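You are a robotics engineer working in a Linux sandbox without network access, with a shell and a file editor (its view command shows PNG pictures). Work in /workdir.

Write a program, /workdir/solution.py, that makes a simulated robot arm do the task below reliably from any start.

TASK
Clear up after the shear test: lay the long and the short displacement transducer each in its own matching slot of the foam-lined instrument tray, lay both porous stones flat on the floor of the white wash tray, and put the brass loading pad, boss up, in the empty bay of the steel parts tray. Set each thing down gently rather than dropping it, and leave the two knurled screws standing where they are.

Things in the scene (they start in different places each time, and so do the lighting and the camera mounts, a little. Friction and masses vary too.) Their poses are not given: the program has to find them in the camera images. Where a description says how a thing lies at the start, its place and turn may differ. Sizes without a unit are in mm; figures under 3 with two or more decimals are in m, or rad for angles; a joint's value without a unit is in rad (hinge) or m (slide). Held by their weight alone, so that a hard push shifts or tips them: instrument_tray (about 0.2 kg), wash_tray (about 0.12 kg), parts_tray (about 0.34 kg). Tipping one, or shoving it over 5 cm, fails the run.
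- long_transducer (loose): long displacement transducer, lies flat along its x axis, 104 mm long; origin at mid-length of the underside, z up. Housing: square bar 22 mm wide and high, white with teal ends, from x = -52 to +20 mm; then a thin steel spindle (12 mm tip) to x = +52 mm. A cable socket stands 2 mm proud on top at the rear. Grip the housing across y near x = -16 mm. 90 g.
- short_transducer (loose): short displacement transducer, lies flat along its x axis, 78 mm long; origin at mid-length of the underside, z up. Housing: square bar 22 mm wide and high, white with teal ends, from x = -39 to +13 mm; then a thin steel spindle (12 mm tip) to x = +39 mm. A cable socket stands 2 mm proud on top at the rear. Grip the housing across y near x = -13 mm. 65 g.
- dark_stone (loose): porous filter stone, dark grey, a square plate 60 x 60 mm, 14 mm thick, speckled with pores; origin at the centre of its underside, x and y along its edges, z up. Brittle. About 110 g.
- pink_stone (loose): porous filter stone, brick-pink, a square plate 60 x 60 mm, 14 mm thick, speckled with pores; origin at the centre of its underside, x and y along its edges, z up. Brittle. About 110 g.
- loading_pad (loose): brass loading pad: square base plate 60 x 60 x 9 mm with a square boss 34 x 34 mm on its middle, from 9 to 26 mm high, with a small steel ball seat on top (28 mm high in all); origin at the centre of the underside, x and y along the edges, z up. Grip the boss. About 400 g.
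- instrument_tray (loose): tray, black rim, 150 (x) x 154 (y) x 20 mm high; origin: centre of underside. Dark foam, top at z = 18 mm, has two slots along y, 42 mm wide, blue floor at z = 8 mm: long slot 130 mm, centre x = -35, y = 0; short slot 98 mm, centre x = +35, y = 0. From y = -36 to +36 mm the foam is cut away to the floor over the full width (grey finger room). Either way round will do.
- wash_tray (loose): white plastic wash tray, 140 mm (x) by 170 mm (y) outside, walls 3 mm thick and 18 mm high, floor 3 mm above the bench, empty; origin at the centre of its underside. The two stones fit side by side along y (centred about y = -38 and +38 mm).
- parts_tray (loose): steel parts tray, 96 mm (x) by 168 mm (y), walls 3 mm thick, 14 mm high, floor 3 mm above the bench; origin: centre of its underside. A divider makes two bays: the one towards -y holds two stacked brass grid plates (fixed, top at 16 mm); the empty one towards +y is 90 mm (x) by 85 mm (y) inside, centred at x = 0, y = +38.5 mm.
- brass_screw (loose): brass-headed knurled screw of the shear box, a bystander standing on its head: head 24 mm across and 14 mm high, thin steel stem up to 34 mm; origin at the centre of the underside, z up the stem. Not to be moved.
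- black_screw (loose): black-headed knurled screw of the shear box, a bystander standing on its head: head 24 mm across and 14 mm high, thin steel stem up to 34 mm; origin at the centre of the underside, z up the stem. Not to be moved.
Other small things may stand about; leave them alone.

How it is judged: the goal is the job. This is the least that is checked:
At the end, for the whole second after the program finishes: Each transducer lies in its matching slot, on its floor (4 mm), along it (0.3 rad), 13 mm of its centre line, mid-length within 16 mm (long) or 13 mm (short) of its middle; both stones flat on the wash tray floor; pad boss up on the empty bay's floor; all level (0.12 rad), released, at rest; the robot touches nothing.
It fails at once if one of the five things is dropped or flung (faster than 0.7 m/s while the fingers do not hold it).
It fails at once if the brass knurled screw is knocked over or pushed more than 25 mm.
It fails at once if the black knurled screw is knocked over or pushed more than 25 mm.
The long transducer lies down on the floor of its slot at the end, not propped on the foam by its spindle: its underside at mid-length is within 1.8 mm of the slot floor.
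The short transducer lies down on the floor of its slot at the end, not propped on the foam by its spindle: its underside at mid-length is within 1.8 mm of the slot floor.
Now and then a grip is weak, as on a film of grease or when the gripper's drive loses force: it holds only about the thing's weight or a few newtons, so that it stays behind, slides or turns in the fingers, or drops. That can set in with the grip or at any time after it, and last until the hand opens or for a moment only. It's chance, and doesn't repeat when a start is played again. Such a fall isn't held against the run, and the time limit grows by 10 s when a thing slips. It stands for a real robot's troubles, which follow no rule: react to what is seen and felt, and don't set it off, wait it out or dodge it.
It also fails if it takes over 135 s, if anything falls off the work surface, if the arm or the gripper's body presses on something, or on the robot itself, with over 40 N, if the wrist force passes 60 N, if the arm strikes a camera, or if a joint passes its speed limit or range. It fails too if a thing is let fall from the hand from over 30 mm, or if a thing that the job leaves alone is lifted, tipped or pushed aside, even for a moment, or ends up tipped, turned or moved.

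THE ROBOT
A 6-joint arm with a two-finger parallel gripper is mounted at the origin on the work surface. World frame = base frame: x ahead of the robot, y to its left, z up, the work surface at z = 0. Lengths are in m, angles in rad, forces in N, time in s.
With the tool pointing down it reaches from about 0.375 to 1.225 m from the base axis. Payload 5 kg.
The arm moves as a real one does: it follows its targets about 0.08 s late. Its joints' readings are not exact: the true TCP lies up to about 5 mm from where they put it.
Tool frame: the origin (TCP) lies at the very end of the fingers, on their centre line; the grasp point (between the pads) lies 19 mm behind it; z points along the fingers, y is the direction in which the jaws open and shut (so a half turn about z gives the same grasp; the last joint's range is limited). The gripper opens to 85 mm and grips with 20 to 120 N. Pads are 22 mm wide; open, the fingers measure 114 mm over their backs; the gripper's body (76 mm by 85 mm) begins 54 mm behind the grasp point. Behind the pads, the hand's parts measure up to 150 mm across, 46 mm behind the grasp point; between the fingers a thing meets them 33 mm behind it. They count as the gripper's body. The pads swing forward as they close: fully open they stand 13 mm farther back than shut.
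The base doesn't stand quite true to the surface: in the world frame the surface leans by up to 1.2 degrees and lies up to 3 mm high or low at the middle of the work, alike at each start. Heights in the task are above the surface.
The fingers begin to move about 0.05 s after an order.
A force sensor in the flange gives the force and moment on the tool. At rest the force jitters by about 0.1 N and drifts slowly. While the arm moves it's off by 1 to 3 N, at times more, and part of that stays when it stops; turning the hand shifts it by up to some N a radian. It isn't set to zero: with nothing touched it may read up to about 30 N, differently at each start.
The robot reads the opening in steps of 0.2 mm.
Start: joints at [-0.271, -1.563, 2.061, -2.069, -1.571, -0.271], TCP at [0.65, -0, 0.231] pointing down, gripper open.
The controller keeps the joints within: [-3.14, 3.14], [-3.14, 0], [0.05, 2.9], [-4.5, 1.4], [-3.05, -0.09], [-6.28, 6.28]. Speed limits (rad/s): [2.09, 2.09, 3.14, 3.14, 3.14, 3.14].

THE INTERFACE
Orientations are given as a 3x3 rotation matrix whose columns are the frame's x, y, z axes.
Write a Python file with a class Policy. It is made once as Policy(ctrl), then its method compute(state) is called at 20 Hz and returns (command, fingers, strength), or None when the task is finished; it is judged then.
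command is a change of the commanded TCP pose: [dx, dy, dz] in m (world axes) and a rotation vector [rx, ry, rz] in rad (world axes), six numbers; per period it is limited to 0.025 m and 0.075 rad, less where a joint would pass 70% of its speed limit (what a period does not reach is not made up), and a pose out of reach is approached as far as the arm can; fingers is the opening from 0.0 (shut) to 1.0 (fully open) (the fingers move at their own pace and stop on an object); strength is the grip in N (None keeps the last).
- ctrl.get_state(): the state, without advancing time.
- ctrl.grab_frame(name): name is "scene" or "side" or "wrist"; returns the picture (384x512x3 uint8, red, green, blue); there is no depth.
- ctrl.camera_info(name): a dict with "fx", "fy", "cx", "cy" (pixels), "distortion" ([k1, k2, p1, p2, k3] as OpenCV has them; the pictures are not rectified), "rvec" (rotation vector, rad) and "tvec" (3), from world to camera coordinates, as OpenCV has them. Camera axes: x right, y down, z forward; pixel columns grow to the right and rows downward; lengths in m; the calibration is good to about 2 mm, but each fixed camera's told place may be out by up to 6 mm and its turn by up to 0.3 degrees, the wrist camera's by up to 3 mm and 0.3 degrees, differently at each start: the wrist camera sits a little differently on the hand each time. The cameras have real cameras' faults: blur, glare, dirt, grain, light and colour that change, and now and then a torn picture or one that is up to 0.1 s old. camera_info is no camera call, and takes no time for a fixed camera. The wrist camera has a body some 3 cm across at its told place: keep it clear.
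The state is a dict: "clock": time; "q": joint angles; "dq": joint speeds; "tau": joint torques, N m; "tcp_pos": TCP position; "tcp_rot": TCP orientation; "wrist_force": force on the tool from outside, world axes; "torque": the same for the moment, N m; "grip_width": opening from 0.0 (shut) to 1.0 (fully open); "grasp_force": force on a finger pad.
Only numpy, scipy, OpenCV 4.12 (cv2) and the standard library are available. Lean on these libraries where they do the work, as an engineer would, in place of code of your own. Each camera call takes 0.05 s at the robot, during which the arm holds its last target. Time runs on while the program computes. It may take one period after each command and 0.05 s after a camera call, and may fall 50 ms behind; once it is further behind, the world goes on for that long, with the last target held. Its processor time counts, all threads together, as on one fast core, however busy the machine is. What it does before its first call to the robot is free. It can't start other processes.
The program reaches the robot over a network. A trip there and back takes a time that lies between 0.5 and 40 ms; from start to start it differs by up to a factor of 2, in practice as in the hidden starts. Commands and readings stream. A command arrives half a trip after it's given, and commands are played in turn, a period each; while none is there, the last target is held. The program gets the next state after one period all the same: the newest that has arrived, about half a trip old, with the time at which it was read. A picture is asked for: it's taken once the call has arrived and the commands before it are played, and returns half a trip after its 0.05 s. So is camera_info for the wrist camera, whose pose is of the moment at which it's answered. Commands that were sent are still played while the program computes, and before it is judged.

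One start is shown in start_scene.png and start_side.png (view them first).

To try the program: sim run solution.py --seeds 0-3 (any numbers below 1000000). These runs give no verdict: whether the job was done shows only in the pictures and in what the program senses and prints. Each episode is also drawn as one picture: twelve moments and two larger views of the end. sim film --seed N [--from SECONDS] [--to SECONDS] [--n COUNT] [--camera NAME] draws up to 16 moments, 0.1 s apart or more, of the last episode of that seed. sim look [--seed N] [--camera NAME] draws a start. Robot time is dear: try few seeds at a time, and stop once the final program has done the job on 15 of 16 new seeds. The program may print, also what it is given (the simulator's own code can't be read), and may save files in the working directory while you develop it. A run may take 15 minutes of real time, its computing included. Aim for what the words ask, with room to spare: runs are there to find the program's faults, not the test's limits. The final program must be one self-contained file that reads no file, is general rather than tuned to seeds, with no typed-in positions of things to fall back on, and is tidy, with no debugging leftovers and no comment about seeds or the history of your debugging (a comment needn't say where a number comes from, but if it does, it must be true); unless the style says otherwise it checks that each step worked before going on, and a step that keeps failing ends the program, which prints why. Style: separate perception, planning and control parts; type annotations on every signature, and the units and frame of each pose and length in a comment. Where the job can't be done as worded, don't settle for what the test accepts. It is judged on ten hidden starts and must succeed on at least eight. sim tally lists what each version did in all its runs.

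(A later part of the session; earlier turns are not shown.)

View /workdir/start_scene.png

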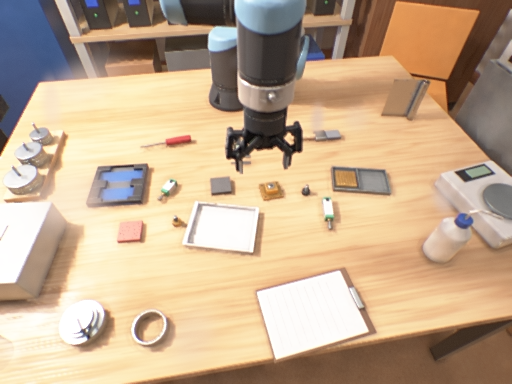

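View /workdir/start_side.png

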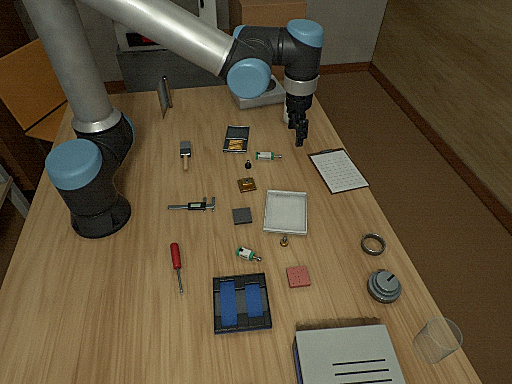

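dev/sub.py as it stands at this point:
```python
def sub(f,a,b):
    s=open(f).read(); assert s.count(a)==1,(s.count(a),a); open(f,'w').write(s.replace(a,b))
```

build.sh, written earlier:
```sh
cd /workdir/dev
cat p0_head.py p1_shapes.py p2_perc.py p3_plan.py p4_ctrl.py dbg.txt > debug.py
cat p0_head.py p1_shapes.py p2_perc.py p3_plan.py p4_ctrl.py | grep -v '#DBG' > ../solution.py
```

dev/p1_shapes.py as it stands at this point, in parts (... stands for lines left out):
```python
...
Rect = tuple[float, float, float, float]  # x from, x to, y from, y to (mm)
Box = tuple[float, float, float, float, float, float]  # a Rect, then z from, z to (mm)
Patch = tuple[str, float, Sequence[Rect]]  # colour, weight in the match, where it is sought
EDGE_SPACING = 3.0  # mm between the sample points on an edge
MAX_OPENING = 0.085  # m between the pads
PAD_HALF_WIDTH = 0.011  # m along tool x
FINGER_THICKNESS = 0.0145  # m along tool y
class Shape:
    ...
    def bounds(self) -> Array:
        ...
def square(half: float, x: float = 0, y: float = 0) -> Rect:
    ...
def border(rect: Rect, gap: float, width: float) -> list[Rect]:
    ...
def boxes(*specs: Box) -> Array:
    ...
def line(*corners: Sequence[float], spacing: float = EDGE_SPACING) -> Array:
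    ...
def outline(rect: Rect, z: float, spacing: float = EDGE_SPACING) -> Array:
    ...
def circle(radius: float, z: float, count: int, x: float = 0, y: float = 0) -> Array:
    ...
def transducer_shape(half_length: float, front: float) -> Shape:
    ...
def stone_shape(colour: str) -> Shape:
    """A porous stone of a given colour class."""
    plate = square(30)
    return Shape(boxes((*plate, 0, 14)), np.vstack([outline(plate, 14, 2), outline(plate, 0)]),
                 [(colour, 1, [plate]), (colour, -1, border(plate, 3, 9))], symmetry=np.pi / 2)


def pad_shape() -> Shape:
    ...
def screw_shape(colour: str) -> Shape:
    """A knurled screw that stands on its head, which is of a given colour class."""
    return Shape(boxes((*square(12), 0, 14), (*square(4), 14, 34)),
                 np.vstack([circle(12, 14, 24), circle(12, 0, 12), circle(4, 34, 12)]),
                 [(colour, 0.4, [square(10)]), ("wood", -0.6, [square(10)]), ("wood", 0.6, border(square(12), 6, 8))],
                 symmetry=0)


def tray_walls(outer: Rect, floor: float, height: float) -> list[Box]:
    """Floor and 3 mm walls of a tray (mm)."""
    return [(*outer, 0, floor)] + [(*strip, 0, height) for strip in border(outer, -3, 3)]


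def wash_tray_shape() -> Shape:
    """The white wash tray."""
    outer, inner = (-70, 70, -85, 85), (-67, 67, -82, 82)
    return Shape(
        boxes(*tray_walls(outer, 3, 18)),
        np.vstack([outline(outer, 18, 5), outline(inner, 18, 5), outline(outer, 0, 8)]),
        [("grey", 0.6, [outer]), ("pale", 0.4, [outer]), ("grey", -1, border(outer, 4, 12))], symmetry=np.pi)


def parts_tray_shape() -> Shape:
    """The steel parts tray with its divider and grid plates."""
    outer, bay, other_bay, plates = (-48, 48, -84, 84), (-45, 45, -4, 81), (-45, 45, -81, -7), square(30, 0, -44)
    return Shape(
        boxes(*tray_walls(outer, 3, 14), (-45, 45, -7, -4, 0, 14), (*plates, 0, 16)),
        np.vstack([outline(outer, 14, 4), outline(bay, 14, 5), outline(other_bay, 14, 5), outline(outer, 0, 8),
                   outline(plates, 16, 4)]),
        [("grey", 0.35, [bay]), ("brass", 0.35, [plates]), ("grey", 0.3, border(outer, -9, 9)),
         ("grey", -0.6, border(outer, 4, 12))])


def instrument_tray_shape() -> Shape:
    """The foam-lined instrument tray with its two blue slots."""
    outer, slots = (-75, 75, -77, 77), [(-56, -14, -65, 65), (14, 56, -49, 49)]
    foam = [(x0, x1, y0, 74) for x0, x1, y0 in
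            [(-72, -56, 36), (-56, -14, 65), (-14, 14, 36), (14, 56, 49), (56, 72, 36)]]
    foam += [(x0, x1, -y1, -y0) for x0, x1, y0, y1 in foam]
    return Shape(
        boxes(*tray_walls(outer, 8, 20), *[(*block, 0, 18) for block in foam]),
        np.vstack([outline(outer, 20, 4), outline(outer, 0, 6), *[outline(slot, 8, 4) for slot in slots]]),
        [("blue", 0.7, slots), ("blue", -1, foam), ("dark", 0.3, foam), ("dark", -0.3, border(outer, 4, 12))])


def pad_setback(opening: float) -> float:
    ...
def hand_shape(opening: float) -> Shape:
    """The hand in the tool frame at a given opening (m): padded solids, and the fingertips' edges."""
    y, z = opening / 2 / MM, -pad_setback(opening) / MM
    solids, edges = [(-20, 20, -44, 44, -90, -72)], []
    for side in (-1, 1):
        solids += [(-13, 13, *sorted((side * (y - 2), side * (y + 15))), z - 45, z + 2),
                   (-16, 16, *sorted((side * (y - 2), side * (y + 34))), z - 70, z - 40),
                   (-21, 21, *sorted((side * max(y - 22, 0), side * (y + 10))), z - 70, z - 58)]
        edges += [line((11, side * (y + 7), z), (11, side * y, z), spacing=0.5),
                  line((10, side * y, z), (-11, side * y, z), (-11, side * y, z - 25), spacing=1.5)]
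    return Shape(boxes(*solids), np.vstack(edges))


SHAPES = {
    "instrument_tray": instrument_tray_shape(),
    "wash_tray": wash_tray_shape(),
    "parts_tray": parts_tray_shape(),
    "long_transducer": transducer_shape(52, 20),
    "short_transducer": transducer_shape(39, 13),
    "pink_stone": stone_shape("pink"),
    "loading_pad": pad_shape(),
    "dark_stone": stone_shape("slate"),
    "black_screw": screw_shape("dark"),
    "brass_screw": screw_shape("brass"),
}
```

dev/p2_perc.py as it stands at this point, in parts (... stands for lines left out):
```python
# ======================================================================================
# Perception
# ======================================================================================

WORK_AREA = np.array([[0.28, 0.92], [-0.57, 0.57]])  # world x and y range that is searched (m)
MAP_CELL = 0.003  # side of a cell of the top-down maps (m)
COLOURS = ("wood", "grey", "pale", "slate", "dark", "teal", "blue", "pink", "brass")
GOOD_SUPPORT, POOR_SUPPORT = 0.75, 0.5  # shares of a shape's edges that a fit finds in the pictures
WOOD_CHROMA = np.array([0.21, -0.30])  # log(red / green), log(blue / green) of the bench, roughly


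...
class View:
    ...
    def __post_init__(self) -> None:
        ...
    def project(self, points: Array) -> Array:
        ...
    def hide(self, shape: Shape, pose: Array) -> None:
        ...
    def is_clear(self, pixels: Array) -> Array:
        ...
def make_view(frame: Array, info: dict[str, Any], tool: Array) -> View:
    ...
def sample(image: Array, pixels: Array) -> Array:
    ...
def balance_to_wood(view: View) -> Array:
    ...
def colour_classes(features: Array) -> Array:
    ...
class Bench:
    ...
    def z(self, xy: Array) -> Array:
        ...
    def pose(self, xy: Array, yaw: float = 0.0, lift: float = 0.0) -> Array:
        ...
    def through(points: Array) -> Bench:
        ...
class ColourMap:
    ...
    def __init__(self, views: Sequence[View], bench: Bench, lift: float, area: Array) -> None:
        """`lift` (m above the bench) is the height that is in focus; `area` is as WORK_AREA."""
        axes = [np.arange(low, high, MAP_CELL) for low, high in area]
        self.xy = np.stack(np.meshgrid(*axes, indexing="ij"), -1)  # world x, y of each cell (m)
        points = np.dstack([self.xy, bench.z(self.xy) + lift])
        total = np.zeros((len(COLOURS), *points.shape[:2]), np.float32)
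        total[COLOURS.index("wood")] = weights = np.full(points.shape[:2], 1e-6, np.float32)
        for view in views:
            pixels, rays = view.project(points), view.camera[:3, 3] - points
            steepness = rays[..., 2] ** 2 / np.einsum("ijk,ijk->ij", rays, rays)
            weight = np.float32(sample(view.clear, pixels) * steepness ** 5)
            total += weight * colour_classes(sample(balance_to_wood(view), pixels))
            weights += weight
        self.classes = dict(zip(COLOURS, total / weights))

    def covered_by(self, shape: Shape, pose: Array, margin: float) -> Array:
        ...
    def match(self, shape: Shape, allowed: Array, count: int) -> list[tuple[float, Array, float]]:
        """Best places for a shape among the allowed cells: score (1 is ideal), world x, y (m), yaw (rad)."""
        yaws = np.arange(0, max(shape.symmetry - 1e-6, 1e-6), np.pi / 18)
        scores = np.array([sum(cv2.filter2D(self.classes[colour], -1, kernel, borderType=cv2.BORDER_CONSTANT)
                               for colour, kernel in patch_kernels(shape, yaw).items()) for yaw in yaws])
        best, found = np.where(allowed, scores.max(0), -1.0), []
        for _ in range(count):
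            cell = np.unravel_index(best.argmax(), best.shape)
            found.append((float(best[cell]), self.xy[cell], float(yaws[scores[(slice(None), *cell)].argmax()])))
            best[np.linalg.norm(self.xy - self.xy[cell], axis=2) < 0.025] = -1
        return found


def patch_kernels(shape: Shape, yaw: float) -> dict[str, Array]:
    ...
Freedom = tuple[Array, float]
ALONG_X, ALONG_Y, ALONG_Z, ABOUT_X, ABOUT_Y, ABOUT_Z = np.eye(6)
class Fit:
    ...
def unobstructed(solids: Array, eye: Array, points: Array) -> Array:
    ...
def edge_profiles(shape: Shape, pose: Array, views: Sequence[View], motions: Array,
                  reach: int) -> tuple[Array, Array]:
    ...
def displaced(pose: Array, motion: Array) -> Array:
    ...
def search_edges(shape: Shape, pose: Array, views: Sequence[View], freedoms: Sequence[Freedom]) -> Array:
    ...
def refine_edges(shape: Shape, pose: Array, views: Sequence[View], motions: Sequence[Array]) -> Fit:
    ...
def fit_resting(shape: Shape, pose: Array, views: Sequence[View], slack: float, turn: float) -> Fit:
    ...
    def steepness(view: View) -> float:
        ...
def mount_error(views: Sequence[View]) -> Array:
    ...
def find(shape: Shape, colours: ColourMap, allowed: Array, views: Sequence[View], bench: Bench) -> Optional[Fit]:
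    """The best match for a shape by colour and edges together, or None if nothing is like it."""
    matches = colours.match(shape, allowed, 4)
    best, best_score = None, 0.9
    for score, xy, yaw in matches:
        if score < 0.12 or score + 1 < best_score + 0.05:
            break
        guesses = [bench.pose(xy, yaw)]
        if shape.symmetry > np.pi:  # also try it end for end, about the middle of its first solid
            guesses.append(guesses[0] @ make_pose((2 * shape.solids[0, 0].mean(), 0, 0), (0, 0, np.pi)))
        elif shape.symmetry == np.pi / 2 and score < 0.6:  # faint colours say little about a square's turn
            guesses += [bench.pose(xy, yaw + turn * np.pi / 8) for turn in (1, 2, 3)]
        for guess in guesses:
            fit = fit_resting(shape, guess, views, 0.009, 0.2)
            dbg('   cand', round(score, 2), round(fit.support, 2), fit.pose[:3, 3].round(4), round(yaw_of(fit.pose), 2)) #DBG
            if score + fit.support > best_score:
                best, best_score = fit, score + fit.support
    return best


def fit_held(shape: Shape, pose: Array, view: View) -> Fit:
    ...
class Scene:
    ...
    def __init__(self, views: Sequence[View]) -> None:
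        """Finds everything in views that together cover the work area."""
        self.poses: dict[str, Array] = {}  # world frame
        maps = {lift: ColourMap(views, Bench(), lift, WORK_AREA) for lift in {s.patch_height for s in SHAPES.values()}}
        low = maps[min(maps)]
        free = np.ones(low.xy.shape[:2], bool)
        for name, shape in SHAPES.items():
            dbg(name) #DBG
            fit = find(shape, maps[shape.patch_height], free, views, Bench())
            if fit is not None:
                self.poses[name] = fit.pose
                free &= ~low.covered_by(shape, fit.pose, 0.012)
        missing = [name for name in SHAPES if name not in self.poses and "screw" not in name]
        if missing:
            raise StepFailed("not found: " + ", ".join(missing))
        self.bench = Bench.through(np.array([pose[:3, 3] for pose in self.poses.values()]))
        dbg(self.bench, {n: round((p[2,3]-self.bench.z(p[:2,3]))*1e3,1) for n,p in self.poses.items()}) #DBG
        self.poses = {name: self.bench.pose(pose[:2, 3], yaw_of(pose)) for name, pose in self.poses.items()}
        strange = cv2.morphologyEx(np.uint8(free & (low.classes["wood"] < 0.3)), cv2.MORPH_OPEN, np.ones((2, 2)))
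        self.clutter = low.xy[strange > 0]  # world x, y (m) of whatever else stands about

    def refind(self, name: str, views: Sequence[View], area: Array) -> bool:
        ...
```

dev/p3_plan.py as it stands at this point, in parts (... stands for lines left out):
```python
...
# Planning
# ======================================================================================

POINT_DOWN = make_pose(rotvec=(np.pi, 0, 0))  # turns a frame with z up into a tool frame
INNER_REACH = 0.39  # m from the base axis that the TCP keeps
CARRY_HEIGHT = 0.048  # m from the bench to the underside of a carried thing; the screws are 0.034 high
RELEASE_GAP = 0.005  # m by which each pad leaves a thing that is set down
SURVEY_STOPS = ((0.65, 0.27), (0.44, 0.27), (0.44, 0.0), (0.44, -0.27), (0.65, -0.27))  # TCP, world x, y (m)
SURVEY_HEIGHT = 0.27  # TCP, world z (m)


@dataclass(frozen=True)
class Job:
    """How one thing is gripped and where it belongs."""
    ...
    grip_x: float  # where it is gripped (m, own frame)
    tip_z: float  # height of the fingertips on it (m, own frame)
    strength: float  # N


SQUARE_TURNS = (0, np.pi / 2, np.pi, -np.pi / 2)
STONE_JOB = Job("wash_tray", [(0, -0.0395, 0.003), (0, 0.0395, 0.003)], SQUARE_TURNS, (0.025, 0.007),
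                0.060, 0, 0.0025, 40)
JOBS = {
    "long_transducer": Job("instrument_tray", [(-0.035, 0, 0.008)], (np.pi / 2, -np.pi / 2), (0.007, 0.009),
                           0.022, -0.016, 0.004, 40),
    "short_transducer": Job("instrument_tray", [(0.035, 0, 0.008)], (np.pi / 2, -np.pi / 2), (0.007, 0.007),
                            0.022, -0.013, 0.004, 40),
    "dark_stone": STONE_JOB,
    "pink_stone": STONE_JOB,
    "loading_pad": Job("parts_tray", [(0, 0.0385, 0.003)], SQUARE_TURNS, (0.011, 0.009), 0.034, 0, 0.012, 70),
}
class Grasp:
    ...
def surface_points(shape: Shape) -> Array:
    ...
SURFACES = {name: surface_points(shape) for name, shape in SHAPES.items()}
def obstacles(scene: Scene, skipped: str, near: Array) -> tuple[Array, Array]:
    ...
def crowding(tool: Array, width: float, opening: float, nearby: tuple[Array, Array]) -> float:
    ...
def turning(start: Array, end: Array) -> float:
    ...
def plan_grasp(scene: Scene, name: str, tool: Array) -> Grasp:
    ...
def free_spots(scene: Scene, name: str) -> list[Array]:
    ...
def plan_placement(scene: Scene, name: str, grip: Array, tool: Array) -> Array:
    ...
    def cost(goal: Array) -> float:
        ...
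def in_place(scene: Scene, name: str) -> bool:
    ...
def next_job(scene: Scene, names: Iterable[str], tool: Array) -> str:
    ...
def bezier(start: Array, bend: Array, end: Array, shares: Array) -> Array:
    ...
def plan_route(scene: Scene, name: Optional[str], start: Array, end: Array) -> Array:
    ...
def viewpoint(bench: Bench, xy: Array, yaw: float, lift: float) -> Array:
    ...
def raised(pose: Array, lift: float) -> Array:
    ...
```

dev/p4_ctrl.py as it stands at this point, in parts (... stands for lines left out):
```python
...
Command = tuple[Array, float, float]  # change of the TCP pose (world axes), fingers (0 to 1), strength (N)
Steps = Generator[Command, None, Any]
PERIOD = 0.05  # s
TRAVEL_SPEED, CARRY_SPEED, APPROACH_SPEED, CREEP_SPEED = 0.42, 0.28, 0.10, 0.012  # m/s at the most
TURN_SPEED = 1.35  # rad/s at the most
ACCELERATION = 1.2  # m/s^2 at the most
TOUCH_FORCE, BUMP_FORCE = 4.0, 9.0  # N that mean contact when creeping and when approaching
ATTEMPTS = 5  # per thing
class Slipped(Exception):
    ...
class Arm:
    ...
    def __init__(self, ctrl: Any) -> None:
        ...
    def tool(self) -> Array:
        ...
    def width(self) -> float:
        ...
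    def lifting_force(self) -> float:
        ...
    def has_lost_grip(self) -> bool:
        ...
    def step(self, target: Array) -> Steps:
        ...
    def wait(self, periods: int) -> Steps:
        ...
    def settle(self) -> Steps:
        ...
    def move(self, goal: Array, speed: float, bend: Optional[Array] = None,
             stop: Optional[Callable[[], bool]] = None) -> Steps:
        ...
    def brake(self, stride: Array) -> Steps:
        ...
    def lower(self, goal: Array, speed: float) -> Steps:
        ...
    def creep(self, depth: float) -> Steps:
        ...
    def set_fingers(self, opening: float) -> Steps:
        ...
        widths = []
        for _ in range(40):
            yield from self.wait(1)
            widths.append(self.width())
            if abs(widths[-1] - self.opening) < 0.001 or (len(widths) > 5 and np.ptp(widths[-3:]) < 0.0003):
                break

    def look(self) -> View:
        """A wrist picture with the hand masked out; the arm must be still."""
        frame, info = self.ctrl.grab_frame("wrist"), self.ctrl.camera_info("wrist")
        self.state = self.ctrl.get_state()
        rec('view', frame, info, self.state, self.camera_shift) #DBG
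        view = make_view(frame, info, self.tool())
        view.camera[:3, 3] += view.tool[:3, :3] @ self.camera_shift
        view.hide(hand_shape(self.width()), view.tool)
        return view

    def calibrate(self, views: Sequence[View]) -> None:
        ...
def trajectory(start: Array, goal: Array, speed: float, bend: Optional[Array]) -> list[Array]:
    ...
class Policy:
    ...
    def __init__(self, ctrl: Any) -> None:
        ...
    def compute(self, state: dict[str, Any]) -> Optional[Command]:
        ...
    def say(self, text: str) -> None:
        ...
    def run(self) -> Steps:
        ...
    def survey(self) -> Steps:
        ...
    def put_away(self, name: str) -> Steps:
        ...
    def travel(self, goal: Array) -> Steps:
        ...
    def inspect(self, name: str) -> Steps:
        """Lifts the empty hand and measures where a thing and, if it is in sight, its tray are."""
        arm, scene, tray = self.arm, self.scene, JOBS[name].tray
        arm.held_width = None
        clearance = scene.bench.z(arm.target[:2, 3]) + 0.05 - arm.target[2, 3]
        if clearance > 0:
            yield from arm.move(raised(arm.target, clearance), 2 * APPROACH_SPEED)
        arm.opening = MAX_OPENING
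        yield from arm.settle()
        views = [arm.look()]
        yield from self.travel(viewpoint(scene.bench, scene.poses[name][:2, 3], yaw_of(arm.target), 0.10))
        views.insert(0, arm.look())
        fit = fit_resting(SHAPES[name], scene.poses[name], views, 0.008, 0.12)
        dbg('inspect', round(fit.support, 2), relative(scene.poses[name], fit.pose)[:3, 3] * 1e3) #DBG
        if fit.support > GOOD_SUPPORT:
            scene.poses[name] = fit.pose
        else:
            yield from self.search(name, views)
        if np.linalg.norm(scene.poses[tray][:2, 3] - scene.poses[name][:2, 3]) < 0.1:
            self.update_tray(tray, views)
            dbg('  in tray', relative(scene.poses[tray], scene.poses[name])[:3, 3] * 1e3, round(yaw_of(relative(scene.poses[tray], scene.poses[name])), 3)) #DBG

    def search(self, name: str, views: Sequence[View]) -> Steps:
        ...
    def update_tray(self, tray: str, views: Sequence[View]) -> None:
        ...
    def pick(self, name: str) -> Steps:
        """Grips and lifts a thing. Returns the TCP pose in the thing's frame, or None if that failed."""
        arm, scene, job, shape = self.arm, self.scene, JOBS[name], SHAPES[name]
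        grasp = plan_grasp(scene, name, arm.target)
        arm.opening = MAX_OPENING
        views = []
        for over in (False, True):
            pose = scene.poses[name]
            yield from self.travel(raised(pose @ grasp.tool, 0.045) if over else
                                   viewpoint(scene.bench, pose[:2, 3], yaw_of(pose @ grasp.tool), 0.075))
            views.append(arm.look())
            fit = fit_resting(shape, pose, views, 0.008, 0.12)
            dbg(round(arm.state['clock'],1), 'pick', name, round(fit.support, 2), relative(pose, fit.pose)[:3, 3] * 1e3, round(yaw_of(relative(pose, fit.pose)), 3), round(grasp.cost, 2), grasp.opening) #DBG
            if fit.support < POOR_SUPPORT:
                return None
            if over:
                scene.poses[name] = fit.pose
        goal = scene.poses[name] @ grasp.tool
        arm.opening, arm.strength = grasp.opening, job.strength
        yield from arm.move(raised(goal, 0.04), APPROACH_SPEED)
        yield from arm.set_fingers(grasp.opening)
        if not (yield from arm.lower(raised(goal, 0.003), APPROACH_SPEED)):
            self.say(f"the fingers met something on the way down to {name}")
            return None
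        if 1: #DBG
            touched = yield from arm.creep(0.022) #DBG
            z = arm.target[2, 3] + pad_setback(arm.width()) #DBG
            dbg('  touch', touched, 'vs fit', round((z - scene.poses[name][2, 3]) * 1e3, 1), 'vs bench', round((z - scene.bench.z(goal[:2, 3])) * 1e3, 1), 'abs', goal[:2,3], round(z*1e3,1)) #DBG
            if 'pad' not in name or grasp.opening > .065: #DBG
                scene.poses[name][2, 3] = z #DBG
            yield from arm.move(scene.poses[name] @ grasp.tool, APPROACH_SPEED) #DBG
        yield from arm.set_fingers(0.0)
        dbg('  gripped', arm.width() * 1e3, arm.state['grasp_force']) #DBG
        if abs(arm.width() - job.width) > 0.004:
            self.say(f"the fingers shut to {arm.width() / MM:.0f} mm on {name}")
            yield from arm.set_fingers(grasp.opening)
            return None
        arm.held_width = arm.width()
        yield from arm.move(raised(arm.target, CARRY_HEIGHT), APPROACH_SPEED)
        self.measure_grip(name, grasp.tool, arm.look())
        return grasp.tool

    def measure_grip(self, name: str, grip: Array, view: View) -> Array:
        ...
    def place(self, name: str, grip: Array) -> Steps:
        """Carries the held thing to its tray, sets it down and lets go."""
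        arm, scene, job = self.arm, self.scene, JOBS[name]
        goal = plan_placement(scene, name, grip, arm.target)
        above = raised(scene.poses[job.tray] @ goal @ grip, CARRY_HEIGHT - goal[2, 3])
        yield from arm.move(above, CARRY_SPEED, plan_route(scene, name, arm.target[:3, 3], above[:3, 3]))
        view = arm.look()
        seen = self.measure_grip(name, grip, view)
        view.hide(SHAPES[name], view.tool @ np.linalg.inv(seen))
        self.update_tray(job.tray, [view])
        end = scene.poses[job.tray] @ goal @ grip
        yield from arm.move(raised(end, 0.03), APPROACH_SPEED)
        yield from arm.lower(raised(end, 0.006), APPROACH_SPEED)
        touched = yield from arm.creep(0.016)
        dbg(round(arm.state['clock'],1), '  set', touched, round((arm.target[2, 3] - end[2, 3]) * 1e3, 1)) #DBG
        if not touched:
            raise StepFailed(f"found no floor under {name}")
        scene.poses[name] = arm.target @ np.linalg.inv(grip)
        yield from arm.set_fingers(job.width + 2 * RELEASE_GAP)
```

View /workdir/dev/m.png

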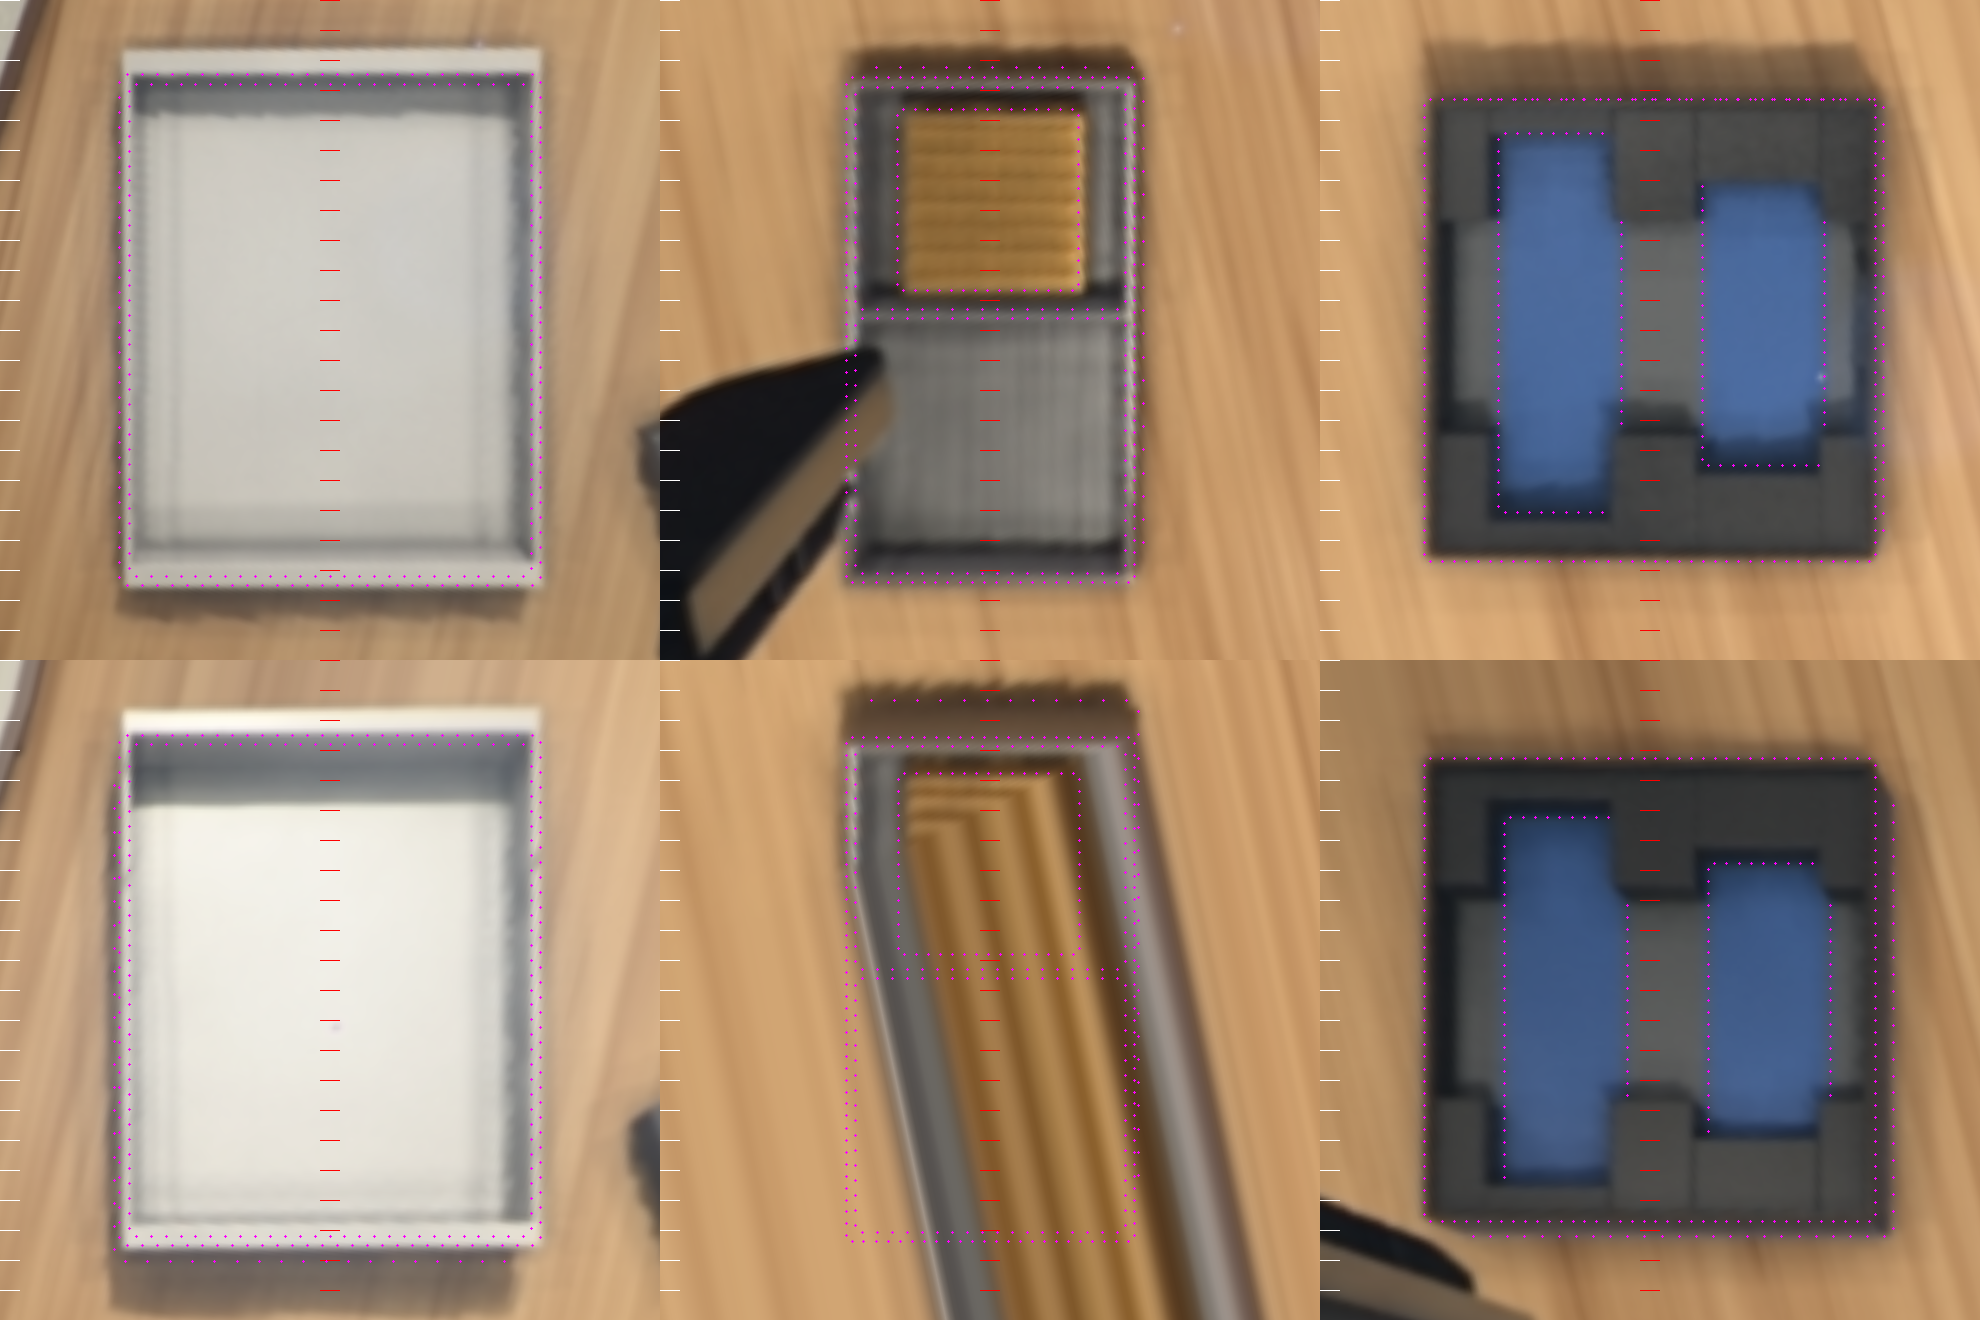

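```bash
cd /workdir/dev; python3 - <<'E'
from sub import sub
f='p1_shapes.py'
sub(f,'''    """The white wash tray."""
    outer, inner = (-70, 70, -85, 85), (-67, 67, -82, 82)
    return Shape(
        boxes(*tray_walls(outer, 3, 18)),
        np.vstack([outline(outer, 18, 5), outline(inner, 18, 5), outline(outer, 0, 8)]),
        [("grey", 0.6, [outer]), ("pale", 0.4, [outer]), ("grey", -1, border(outer, 4, 12))], symmetry=np.pi)''','''    """The white wash tray, which has a lip at each end."""
    outer, inner, top = (-70, 70, -85, 85), (-67, 67, -82, 82), (-70, 70, -90, 90)
    return Shape(
        boxes(*tray_walls(outer, 3, 3, 18), (-70, 70, -90, -85, 16, 18), (-70, 70, 85, 90, 16, 18)),
        np.vstack([outline(top, 18, 4), outline(inner, 18, 5), outline(outer, 0, 8)]),
        [("grey", 0.6, [top]), ("pale", 0.4, [top]), ("grey", -1, border(top, 4, 12))], symmetry=np.pi)''')
sub(f,'''def tray_walls(outer: Rect, floor: float, height: float) -> list[Box]:
    """Floor and 3 mm walls of a tray (mm)."""
    return [(*outer, 0, floor)] + [(*strip, 0, height) for strip in border(outer, -3, 3)]''','''def tray_walls(outer: Rect, floor: float, wall: float, height: float) -> list[Box]:
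    """Floor and walls of a tray, from their thicknesses and the walls' height (mm)."""
    return [(*outer, 0, floor)] + [(*strip, 0, height) for strip in border(outer, -wall, wall)]''')
sub(f,"tray_walls(outer, 3, 14)","tray_walls(outer, 3, 3, 14)")
sub(f,"tray_walls(outer, 8, 20)","tray_walls(outer, 8, 5, 20)")
sub(f,"outline(plate, 14, 2), outline(plate, 0)]","outline(square(29.5), 14, 2), outline(square(29.7), 0)]")
sub(f,"""        edges += [line((11, side * (y + 7), z), (11, side * y, z), spacing=0.5),
                  line((10, side * y, z), (-11, side * y, z), (-11, side * y, z - 25), spacing=1.5)]""","""        face = side * (y + 0.6)  # the pads are seen slightly farther apart than the opening
        edges += [line((11, side * (y + 7), z), (11, face, z), spacing=0.5),
                  line((10, face, z), (-11, face, z), (-11, face, z - 25), spacing=1.5)]""")
sub(f,"""(-13, 13, *sorted((side * (y - 2), side * (y + 15))), z - 45, z + 2),""","""(-12, 12, *sorted((side * (y - 0.5), side * (y + 15))), z - 45, z + 2),""")
sub(f,"""(-16, 16, *sorted((side * (y - 2), side * (y + 34))), z - 70, z - 40),
                   (-21, 21, *sorted((side * max(y - 22, 0), side * (y + 10))), z - 70, z - 58)]""","""(-15, 15, *sorted((side * y, side * (y + 34))), z - 70, z - 40),
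                   (-19, 19, *sorted((side * max(y - 14, 0), side * (y + 10))), z - 70, z - 58)]""")
sub(f,"(-20, 20, -44, 44, -90, -72)","(-19, 19, -44, 44, -88, -72)")
f='p2_perc.py'
sub(f,"[[0.28, 0.92], [-0.57, 0.57]]","[[0.22, 0.88], [-0.6, 0.6]]")
sub(f,"colours.match(shape, allowed, 4)","colours.match(shape, allowed, 8)")
sub(f,"score + 1 < best_score + 0.05:","score + 0.95 < best_score:")
sub(f,"        self.classes = dict(","        self.seen = cv2.erode(np.uint8(weights > 1e-4), np.ones((11, 11))) > 0\n        self.classes = dict(")
sub(f,"np.where(allowed, scores.max(0), -1.0)","np.where(allowed & self.seen, scores.max(0), -1.0)")
sub(f,"{n: round((p[2,3]-self.bench.z(p[:2,3]))*1e3,1) for n,p in self.poses.items()}","np.array([(p[2,3]-self.bench.z(p[:2,3]))*1e3 for n,p in self.poses.items()]).round(1)")
sub(f,"            dbg(name) #DBG\n","")
sub(f,"            dbg('   cand', round(score, 2), round(fit.support, 2), fit.pose[:3, 3].round(4), round(yaw_of(fit.pose), 2)) #DBG\n","            cands.append((round(score + fit.support, 2), round(score, 2), *fit.pose[:2, 3].round(3).tolist(), round(yaw_of(fit.pose), 2))) #DBG\n")
sub(f,"    best, best_score = None, 0.9\n","    best, best_score = None, 0.9\n    cands = [] #DBG\n")
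sub(f,"""                best, best_score = fit, score + fit.support
""","""                best, best_score = fit, score + fit.support
    dbg('  find', [n for n in SHAPES if SHAPES[n] is shape][0], sorted(cands)[::-1][:2]) #DBG
""")
f='p3_plan.py'
sub(f,"((0.65, 0.27), (0.44, 0.27), (0.44, 0.0), (0.44, -0.27), (0.65, -0.27))","((0.6, 0.28), (0.38, 0.32), (0.45, 0.0), (0.38, -0.32), (0.6, -0.28))")
f='p4_ctrl.py'
sub(f,"""    def look(self)""",'''    def grip(self, width: float) -> Steps:
        """Shuts the fingers on a thing of the given width (m), slowly for the last few millimetres."""
        for opening in np.arange(min(self.width(), width + 0.010), width - 0.006, -0.002):
            self.opening = opening
            yield from self.wait(1)
        yield from self.set_fingers(0.0)

    def look(self)''')
sub(f,"yield from arm.set_fingers(0.0)\n        dbg","yield from arm.grip(job.width)\n        dbg")
sub(f,"""        view.hide(SHAPES[name], view.tool @ np.linalg.inv(seen))
        self.update_tray(job.tray, [view])
""","")
sub(f,"""        yield from self.travel(viewpoint(scene.bench, scene.poses[name][:2, 3], yaw_of(arm.target), 0.10))
""","""        xy, tray_xy = scene.poses[name][:2, 3], scene.poses[tray][:2, 3]
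        yield from self.travel(viewpoint(scene.bench, tray_xy if np.linalg.norm(xy - tray_xy) < 0.1 else xy,
                                         yaw_of(arm.target), 0.15))
""")
sub(f,"self.update_tray(tray, views)","self.update_tray(tray, views[:1])")
sub(f,"raised(goal, 0.003), APPROACH_SPEED)):","raised(goal, 0.002), APPROACH_SPEED)):")
sub(f,"creep(0.022)","creep(0.03)")
sub(f,"            if 'pad' not in name or grasp.opening > .065: #DBG\n                scene.poses[name][2, 3] = z #DBG\n","            scene.poses[name][2, 3] = z - (.009 if 'pad' in name else 0) #DBG\n")
sub(f,"raised(end, 0.006)","raised(end, 0.007)")
sub('p3_plan.py',"0.060, 0, 0.0025, 40","0.060, 0, 0.003, 40")
E
sh build.sh; cd ..; sim run dev/debug.py --seeds 0-3 | cut -c1-190
```

```text
seed 0: ran (72.24 s, 2.9 s of it while the program computed)
  peaks (forces smoothed over 0.04 s; joint_speed as a share of its limit): {'wrist_N': 56.58, 'joint_speed': 0.58}
  printed:
    mount [ 2.831 -1.048  0.92 ]
      find instrument_tray [(1.48, 0.5, 0.364, -0.293, -0.06), (1.37, 0.5, 0.363, -0.294, 3.08)]
      find wash_tray [(1.7, 0.87, 0.68, 0.023, 0.1)]
      find parts_tray [(1.71, 0.79, 0.464, 0.47, 0.14), (1.53, 0.79, 0.464, 0.471, -3.0)]
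      find long_transducer [(1.57, 0.62, 0.633, 0.286, -0.76), (1.36, 0.62, 0.609, 0.309, 2.37)]
      find short_transducer [(1.48, 0.54, 0.52, 0.068, 0.61), (1.26, 0.54, 0.498, 0.053, -2.53)]
      find pink_stone [(1.63, 0.81, 0.458, 0.268, 1.18)]
      find loading_pad [(1.75, 0.79, 0.661, -0.279, 1.38)]
      find dark_stone [(1.23, 0.4, 0.475, -0.084, 2.74), (1.23, 0.4, 0.475, -0.084, 1.17)]
      find black_screw [(1.36, 0.4, 0.548, -0.177, -0.2), (1.22, 0.42, 0.269, -0.113, -0.2)]
      find brass_screw [(1.37, 0.44, 0.543, 0.162, -0.2), (1.22, 0.42, 0.269, -0.113, -0.2)]
    Bench(height=np.float64(-0.00898176533938574), slope=array([ 0.013, -0.011])) [-0.2  0.4 -4.2 -0.2  0.3  1.6  0.   1.5 -1.1 -0.6]
    11.4 pick loading_pad 0.93 [-1.32  -0.687 -0.699] 0.007 0.02 0.058
    12.1 pick loading_pad 0.92 [-1.47  -0.691 -0.178] 0.007 0.02 0.058
      touch True vs fit 11.1 vs bench 10.9 abs [ 0.661 -0.28 ] 13.8
      gripped 31.945667447306793 70.51937341690063
      held 0.96 [0.499 0.032 1.586] [ 0.    -0.024  0.   ]
      held 0.83 [ 0.4   -0.036  1.88 ] [-0.   -0.01 -0.  ]
    21.2   set True 1.7
    inspect 0.78 [ 0.192 -0.698 -1.765]
      tray 0.96 [ 0.438 -3.352 -0.   ] 0.001
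      in tray [-0.193 41.133  2.885] -0.006
      23.2 s  loading_pad is in place
    24.7 pick pink_stone 0.84 [-0.814 -1.511 -0.081] -0.001 0.03 0.08399999999999999
    25.5 pick pink_stone 0.85 [-0.968 -1.285 -0.627] -0.0 0.03 0.08399999999999999
      touch True vs fit 2.3 vs bench 1.7 abs [0.459 0.267] -4.3
      gripped 58.72365339578454 40.669206976890564
      held 0.82 [-0.187  0.031  2.885] [ 0.     0.002 -0.   ]
      held 0.94 [-0.471 -0.016  3.595] [-0.    -0.008 -0.   ]
    33.0   set True 1.9
    inspect 0.98 [ 0.418 -0.289 -1.566]
      tray 0.82 [-0.815 -2.912 -0.   ] 0.001
      in tray [ 1.285 42.099  3.323] -0.002
      35.0 s  pink_stone is in place
    37.1 pick short_transducer 0.97 [-0.601 -0.039 -3.873] -0.001 0.04 0.046
    37.9 pick short_transducer 0.96 [-0.628 -0.233 -2.783] -0.001 0.04 0.046
      touch True vs fit 4.0 vs bench 1.3 abs [0.509 0.06 ] -1.7
      gripped 20.905620608899294 39.360896944999695
      held 0.92 [-2.712 -0.078  8.753] [ 0.    -0.005 -0.   ]
      held 0.84 [-1.761 -0.24   7.25 ] [0.    0.004 0.   ]
    45.0   set True 3.1
    inspect 0.95 [ 0.461 -0.014 -2.362]
      tray 0.97 [-1.05  -0.163  0.   ] -0.001
      in tray [36.106  0.642  8.775] 1.573
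      47.0 s  short_transducer is in place
    48.4 pick dark_stone 1.0 [0.022 0.689 0.429] 0.003 0.02 0.08399999999999999
    49.2 pick dark_stone 0.98 [-0.088  0.555  0.535] 0.004 0.02 0.08399999999999999
      touch True vs fit 1.7 vs bench 2.3 abs [ 0.475 -0.083] 0.5
      gripped 58.72365339578454 39.946609139442444
      held 0.9 [-0.937 -0.202  3.07 ] [-0.    -0.024  0.   ]
      held 0.78 [-0.541 -0.038 -5.792] [ 0.    -0.349 -0.   ]
    56.3   set True 1.9
    inspect 0.75 [0.546 0.032 1.21 ]
      tray 0.81 [-1.085  2.526  0.   ] 0.003
      in tray [  0.934 -41.507   6.063] 1.566
      58.3 s  dark_stone is in place
    59.8 pick long_transducer 0.95 [-0.188 -1.14  -3.174] -0.0 0.04 0.046
    60.6 pick long_transducer 0.95 [ 0.04  -1.006 -2.308] -0.001 0.04 0.046
      touch True vs fit 2.6 vs bench 0.6 abs [0.621 0.297] -3.6
      gripped 20.905620608899294 39.76223409175873
      held 1.0 [-0.319 -0.03   2.453] [0.    0.012 0.   ]
      held 0.85 [ 0.897 -0.033 -0.618] [-0.     0.001  0.   ]
    68.8   set True 3.1
    inspect 0.98 [-0.325 -0.112 -1.165]
      tray 0.97 [-0.001 -0.078  0.   ] -0.001
      in tray [-35.068   0.349   9.946] -1.57
      70.9 s  long_transducer is in place
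      70.9 s  done: all five things were seen in their places
    data/r_26431_12205_174.pkl
seed 1: ran (71.16 s, 2.65 s of it while the program computed)
  peaks (forces smoothed over 0.04 s; joint_speed as a share of its limit): {'wrist_N': 53.66, 'joint_speed': 0.61}
  printed:
    mount [ 2.674  1.986 -0.091]
      find instrument_tray [(1.77, 0.81, 0.419, 0.398, 0.14), (1.7, 0.81, 0.419, 0.398, -3.0)]
      find wash_tray [(1.87, 0.91, 0.629, -0.1, 0.29)]
      find parts_tray [(1.92, 0.93, 0.434, -0.451, 0.17), (1.75, 0.93, 0.434, -0.451, -2.97)]
      find long_transducer [(1.71, 0.73, 0.487, -0.246, 1.3), (1.49, 0.73, 0.478, -0.277, -1.84)]
      find short_transducer [(1.58, 0.63, 0.566, 0.068, -0.13), (1.33, 0.63, 0.54, 0.072, 3.0)]
      find pink_stone [(1.8, 0.91, 0.52, 0.198, 1.36)]
      find loading_pad [(1.75, 0.8, 0.666, 0.186, 1.4)]
      find dark_stone [(1.94, 0.94, 0.566, -0.336, 1.29)]
      find black_screw [(1.65, 0.66, 0.597, 0.207, -0.2), (1.49, 0.76, 0.348, -0.016, -0.2)]
      find brass_screw [(1.59, 0.68, 0.42, -0.198, -0.2)]
    Bench(height=np.float64(-0.008629161564830725), slope=array([ 0.014, -0.014])) [-0.3 -0.3  0.   0.5  0.5  0.6  0.3 -0.3 -1.4 -6.7]
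    11.1 pick dark_stone 1.0 [-0.545 -1.28   0.263] 0.007 0.02 0.08399999999999999
    11.9 pick dark_stone 0.98 [-0.66  -1.415 -0.034] 0.008 0.02 0.08399999999999999
      touch True vs fit 0.5 vs bench 0.5 abs [ 0.567 -0.337] 4.6
      gripped 58.72365339578454 41.5005898475647
      held 0.99 [-0.097  0.07   0.312] [ 0.   -0.03  0.  ]
      held 0.8 [0.098 0.043 0.091] [ 0.    -0.028  0.   ]
    19.2   set True 1.3
    inspect 0.81 [-0.174  0.188 -2.032]
      tray 0.97 [-1.181 -1.499  0.   ] 0.002
      in tray [  0.94  -37.838   2.243] 0.001
      21.4 s  dark_stone is in place
    22.8 pick short_transducer 0.98 [ 0.051 -0.424 -5.744] -0.001 0.03 0.046
    23.6 pick short_transducer 0.96 [ 0.052 -0.545 -3.615] -0.0 0.03 0.046
      touch True vs fit 3.9 vs bench 0.4 abs [0.553 0.07 ] -1.5
      gripped 20.905620608899294 39.62674140930176
      held 0.95 [-1.126 -0.061  4.377] [ 0.    -0.005 -0.   ]
      held 0.98 [-1.625 -0.309  7.253] [-0.     0.003  0.   ]
    30.9   set True 1.9
    inspect 0.98 [ 0.388  0.161 -3.551]
      tray 1.0 [-0.17  -2.386 -0.   ] 0.005
      in tray [35.363  1.794  6.35 ] -1.567
      32.9 s  short_transducer is in place
    34.4 pick pink_stone 0.92 [-0.261 -1.131  0.22 ] -0.003 0.03 0.08399999999999999
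    35.3 pick pink_stone 0.94 [-0.35  -1.068 -0.571] -0.001 0.03 0.08399999999999999
      touch True vs fit 1.7 vs bench 1.1 abs [0.521 0.197] -3.1
      gripped 58.72365339578454 40.86689293384552
      held 0.96 [0.23  0.207 0.914] [ 0.    -0.008 -0.   ]
      held 0.94 [0.076 0.143 0.725] [ 0.    -0.033 -0.   ]
    42.7   set True 1.3
    inspect 0.98 [-0.115 -0.679 -0.792]
      tray 0.97 [-0.057  0.049  0.   ] 0.0
      in tray [-0.046 38.749  3.478] -0.002
      44.8 s  pink_stone is in place
    46.0 pick long_transducer 0.98 [-2.393  0.28  -2.003] -0.006 0.03 0.046
    46.9 pick long_transducer 0.96 [-2.24   0.341 -1.239] -0.005 0.03 0.046
      touch True vs fit 2.4 vs bench 1.0 abs [ 0.482 -0.263] 3.0
      gripped 20.905620608899294 39.227405190467834
      held 1.0 [ 0.543  0.063 -0.212] [-0.    -0.009 -0.   ]
      held 0.97 [ 0.181 -0.002  0.9  ] [-0.     0.001 -0.   ]
    55.1   set True 2.5
    inspect 0.99 [-0.462  0.179 -1.868]
      tray 0.99 [-0.111  0.031  0.   ] -0.001
      in tray [-35.038  -0.564   8.641] 1.579
      57.1 s  long_transducer is in place
    58.8 pick loading_pad 0.96 [-0.365 -0.816 -0.598] -0.005 0.03 0.058
    59.5 pick loading_pad 0.95 [-0.469 -0.702 -0.607] 0.001 0.03 0.058
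      touch True vs fit 9.9 vs bench 9.3 abs [0.667 0.185] 7.3
      gripped 31.945667447306793 70.36352634429932
      held 0.98 [-0.106  0.049  2.17 ] [ 0.     0.002 -0.   ]
      held 0.97 [0.107 0.119 1.838] [ 0.    -0.009 -0.   ]
    67.8   set True 2.4
    inspect 0.98 [-0.176  0.041 -2.579]
      tray 1.0 [-1.894 -1.525  0.   ] 0.002
      in tray [ 1.827 40.024  2.773] -0.005
      69.8 s  loading_pad is in place
      69.8 s  done: all five things were seen in their places
    data/r_26429_12206_536.pkl
seed 2: stopped at 26.57 s: the force at the wrist passed 60 N (26.57 s, 2.45 s of it while the program computed)
  peaks (forces smoothed over 0.04 s; joint_speed as a share of its limit): {'wrist_N': 63.42, 'joint_speed': 0.47}
  printed:
    mount [ 3.548 -0.36  -0.426]
      find instrument_tray [(1.72, 0.82, 0.375, -0.241, 0.26), (1.64, 0.82, 0.375, -0.241, -2.89)]
      find wash_tray [(1.71, 0.8, 0.672, -0.047, 2.91)]
      find parts_tray [(1.84, 0.86, 0.34, 0.416, 0.21), (1.63, 0.86, 0.343, 0.408, -2.93)]
      find long_transducer [(1.74, 0.78, 0.456, 0.105, -0.83), (1.53, 0.78, 0.434, 0.129, 2.31)]
      find short_transducer [(1.69, 0.75, 0.668, 0.173, -1.77), (1.43, 0.75, 0.673, 0.199, 1.38)]
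      find pink_stone [(1.8, 0.96, 0.681, -0.229, 0.42)]
      find loading_pad [(1.46, 0.55, 0.565, -0.246, 2.7), (1.46, 0.55, 0.565, -0.246, 1.13)]
      find dark_stone [(1.8, 0.88, 0.515, -0.069, 0.95)]
      find black_screw [(1.88, 0.92, 0.597, -0.183, -0.2)]
      find brass_screw [(1.4, 0.46, 0.576, 0.191, -0.2)]
    Bench(height=np.float64(-0.007792289776343481), slope=array([ 0.011, -0.019])) [ 0.7  1.2 -0.4  1.7  0.8 -0.4 -0.9  0.1 -3.9 -0.7]
    11.2 pick loading_pad 0.86 [ 0.436 -1.288 -3.032] 0.002 0.03 0.058
    11.9 pick loading_pad 0.91 [ 0.536 -1.28  -2.309] 0.003 0.03 0.058
      touch True vs fit 11.1 vs bench 8.8 abs [ 0.565 -0.245] 12.2
      gripped 32.180562060889926 69.75984334945679
      held 0.98 [-0.21   0.112  1.888] [ 0.    -0.014 -0.   ]
      held 0.96 [0.017 0.155 1.126] [-0.    -0.018 -0.   ]
    20.3   set True 4.7
    inspect 0.99 [-0.147 -0.294 -1.225]
      tray 1.0 [-0.157  2.517  0.   ] 0.003
      in tray [ 0.443 36.176  6.497] 3.138
      22.3 s  loading_pad is in place
    24.0 pick long_transducer 0.96 [-2.567 -0.096 -1.672] 0.01 0.04 0.046
    24.8 pick long_transducer 0.94 [-2.408 -0.239 -1.018] 0.008 0.04 0.046
seed 3: ran (69.43 s, 2.61 s of it while the program computed)
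  peaks (forces smoothed over 0.04 s; joint_speed as a share of its limit): {'wrist_N': 56.89, 'joint_speed': 0.62}
  printed:
    mount [ 1.146 -0.153  0.86 ]
      find instrument_tray [(1.85, 0.87, 0.466, 0.265, 0.06), (1.73, 0.87, 0.466, 0.265, -3.09)]
      find wash_tray [(1.86, 0.93, 0.643, -0.099, 0.13)]
      find parts_tray [(1.9, 0.9, 0.49, -0.389, 0.27), (1.67, 0.9, 0.49, -0.389, -2.88)]
      find long_transducer [(1.71, 0.74, 0.582, 0.042, 0.42), (1.5, 0.74, 0.553, 0.029, -2.72)]
      find short_transducer [(1.75, 0.77, 0.426, -0.105, -1.27), (1.49, 0.77, 0.418, -0.079, 1.86)]
      find pink_stone [(1.89, 0.96, 0.641, 0.29, 0.25)]
      find loading_pad [(1.83, 0.85, 0.468, 0.107, 1.34)]
      find dark_stone [(1.92, 0.94, 0.625, -0.263, 1.4)]
      find black_screw [(1.87, 0.87, 0.536, -0.175, -0.2)]
      find brass_screw [(1.7, 0.72, 0.599, 0.151, -0.2)]
    Bench(height=np.float64(-0.005224152147975057), slope=array([ 0.008, -0.011])) [-0.1  0.3 -0.5  0.1  0.7  0.   0.2  0.4 -0.5 -1.8]
    11.5 pick dark_stone 1.0 [0.539 0.888 1.193] -0.001 0.03 0.08399999999999999
    12.3 pick dark_stone 0.95 [0.522 0.824 0.797] 0.001 0.03 0.08399999999999999
      touch True vs fit 1.1 vs bench 1.9 abs [ 0.624 -0.263] 4.7
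      gripped 58.72365339578454 41.14380240440369
      held 0.95 [-0.294 -0.013  1.514] [ 0.    -0.008  0.   ]
      held 0.77 [-0.17  -0.049  1.139] [ 0.   -0.01 -0.  ]
    19.1   set True 2.5
    inspect 0.78 [-0.017  0.031 -2.468]
      tray 0.97 [-0.834  0.729  0.   ] 0.002
      in tray [  0.736 -40.277   3.027] 1.572
      21.1 s  dark_stone is in place
    22.5 pick short_transducer 0.98 [-0.684 -1.594 -3.285] 0.002 0.03 0.046
    23.3 pick short_transducer 0.96 [-0.655 -1.479 -1.698] 0.004 0.03 0.046
      touch True vs fit 2.1 vs bench 0.6 abs [ 0.42  -0.092] -0.2
      gripped 20.905620608899294 38.93485128879547
      held 0.99 [ 1.369  0.007 -3.007] [ 0.    -0.025  0.   ]
      held 0.9 [ 1.499  0.117 -2.949] [-0.    -0.018 -0.   ]
    30.7   set True 0.1
    inspect 0.98 [-0.23  -0.052 -2.413]
      tray 1.0 [-1.213  0.906 -0.   ] 0.002
      in tray [36.161 -0.747  5.704] -1.572
      32.7 s  short_transducer is in place
    33.9 pick loading_pad 0.95 [ 1.266  1.101 -0.222] 0.004 0.02 0.058
    34.7 pick loading_pad 0.98 [ 1.155  1.04  -0.263] 0.002 0.02 0.058
      touch True vs fit 9.3 vs bench 9.0 abs [0.468 0.108] 6.4
      gripped 32.180562060889926 68.40005278587341
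      held 0.98 [ 0.064  0.039 -0.102] [-0.    -0.039  0.   ]
      held 0.96 [ 0.149  0.042 -0.625] [-0.   -0.05 -0.  ]
    42.4   set True 2.3
    inspect 0.99 [-0.111  0.239 -1.833]
      tray 1.0 [-1.1    0.928  0.   ] -0.001
      in tray [ 0.838 37.433  3.485] 1.572
      44.5 s  loading_pad is in place
    46.4 pick long_transducer 0.99 [-0.184 -0.238 -4.173] -0.001 0.07 0.046
    47.1 pick long_transducer 0.99 [-0.309 -0.338 -3.651] -0.0 0.07 0.046
      touch True vs fit 4.0 vs bench 0.4 abs [0.568 0.035] -0.6
      gripped 20.905620608899294 39.47010934352875
      held 0.98 [-0.574 -0.049  3.978] [ 0.    -0.016 -0.   ]
      held 0.97 [-0.396  0.039  3.436] [ 0.    -0.014 -0.   ]
    54.0   set True 0.1
    inspect 0.99 [ 0.342 -0.062 -2.934]
      tray 1.0 [-0.035  0.157  0.   ] -0.001
      in tray [-34.903   0.163   5.155] 1.571
      56.0 s  long_transducer is in place
    57.3 pick pink_stone 0.97 [-0.679  1.541 -0.282] 0.0 0.03 0.08399999999999999
    58.1 pick pink_stone 0.98 [-0.566  1.438 -0.693] 0.0 0.03 0.08399999999999999
      touch True vs fit 0.5 vs bench -0.2 abs [0.64  0.291] -3.4
      gripped 58.72365339578454 41.33631706237793
      held 0.78 [-0.622  0.112  0.916] [-0.    -0.034 -0.   ]
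      held 0.99 [ -1.696  -0.042 -14.068] [ 0.    -0.675  0.   ]
    65.9   set True 1.3
    inspect 0.96 [-0.239  0.088 -0.829]
      tray 0.98 [ 0.502 -0.23   0.   ] -0.002
      in tray [-0.818 39.802  3.427] 0.004
      68.1 s  pink_stone is in place
      68.1 s  done: all five things were seen in their places
    data/r_26427_12209_227.pkl
seed 0 drawn, picture: /workdir/pics/film_12_0.png
seed 1 drawn, picture: /workdir/pics/film_12_1.png
seed 2 drawn, picture: /workdir/pics/film_12_2.png
seed 3 drawn, picture: /workdir/pics/film_12_3.png
4 run
```

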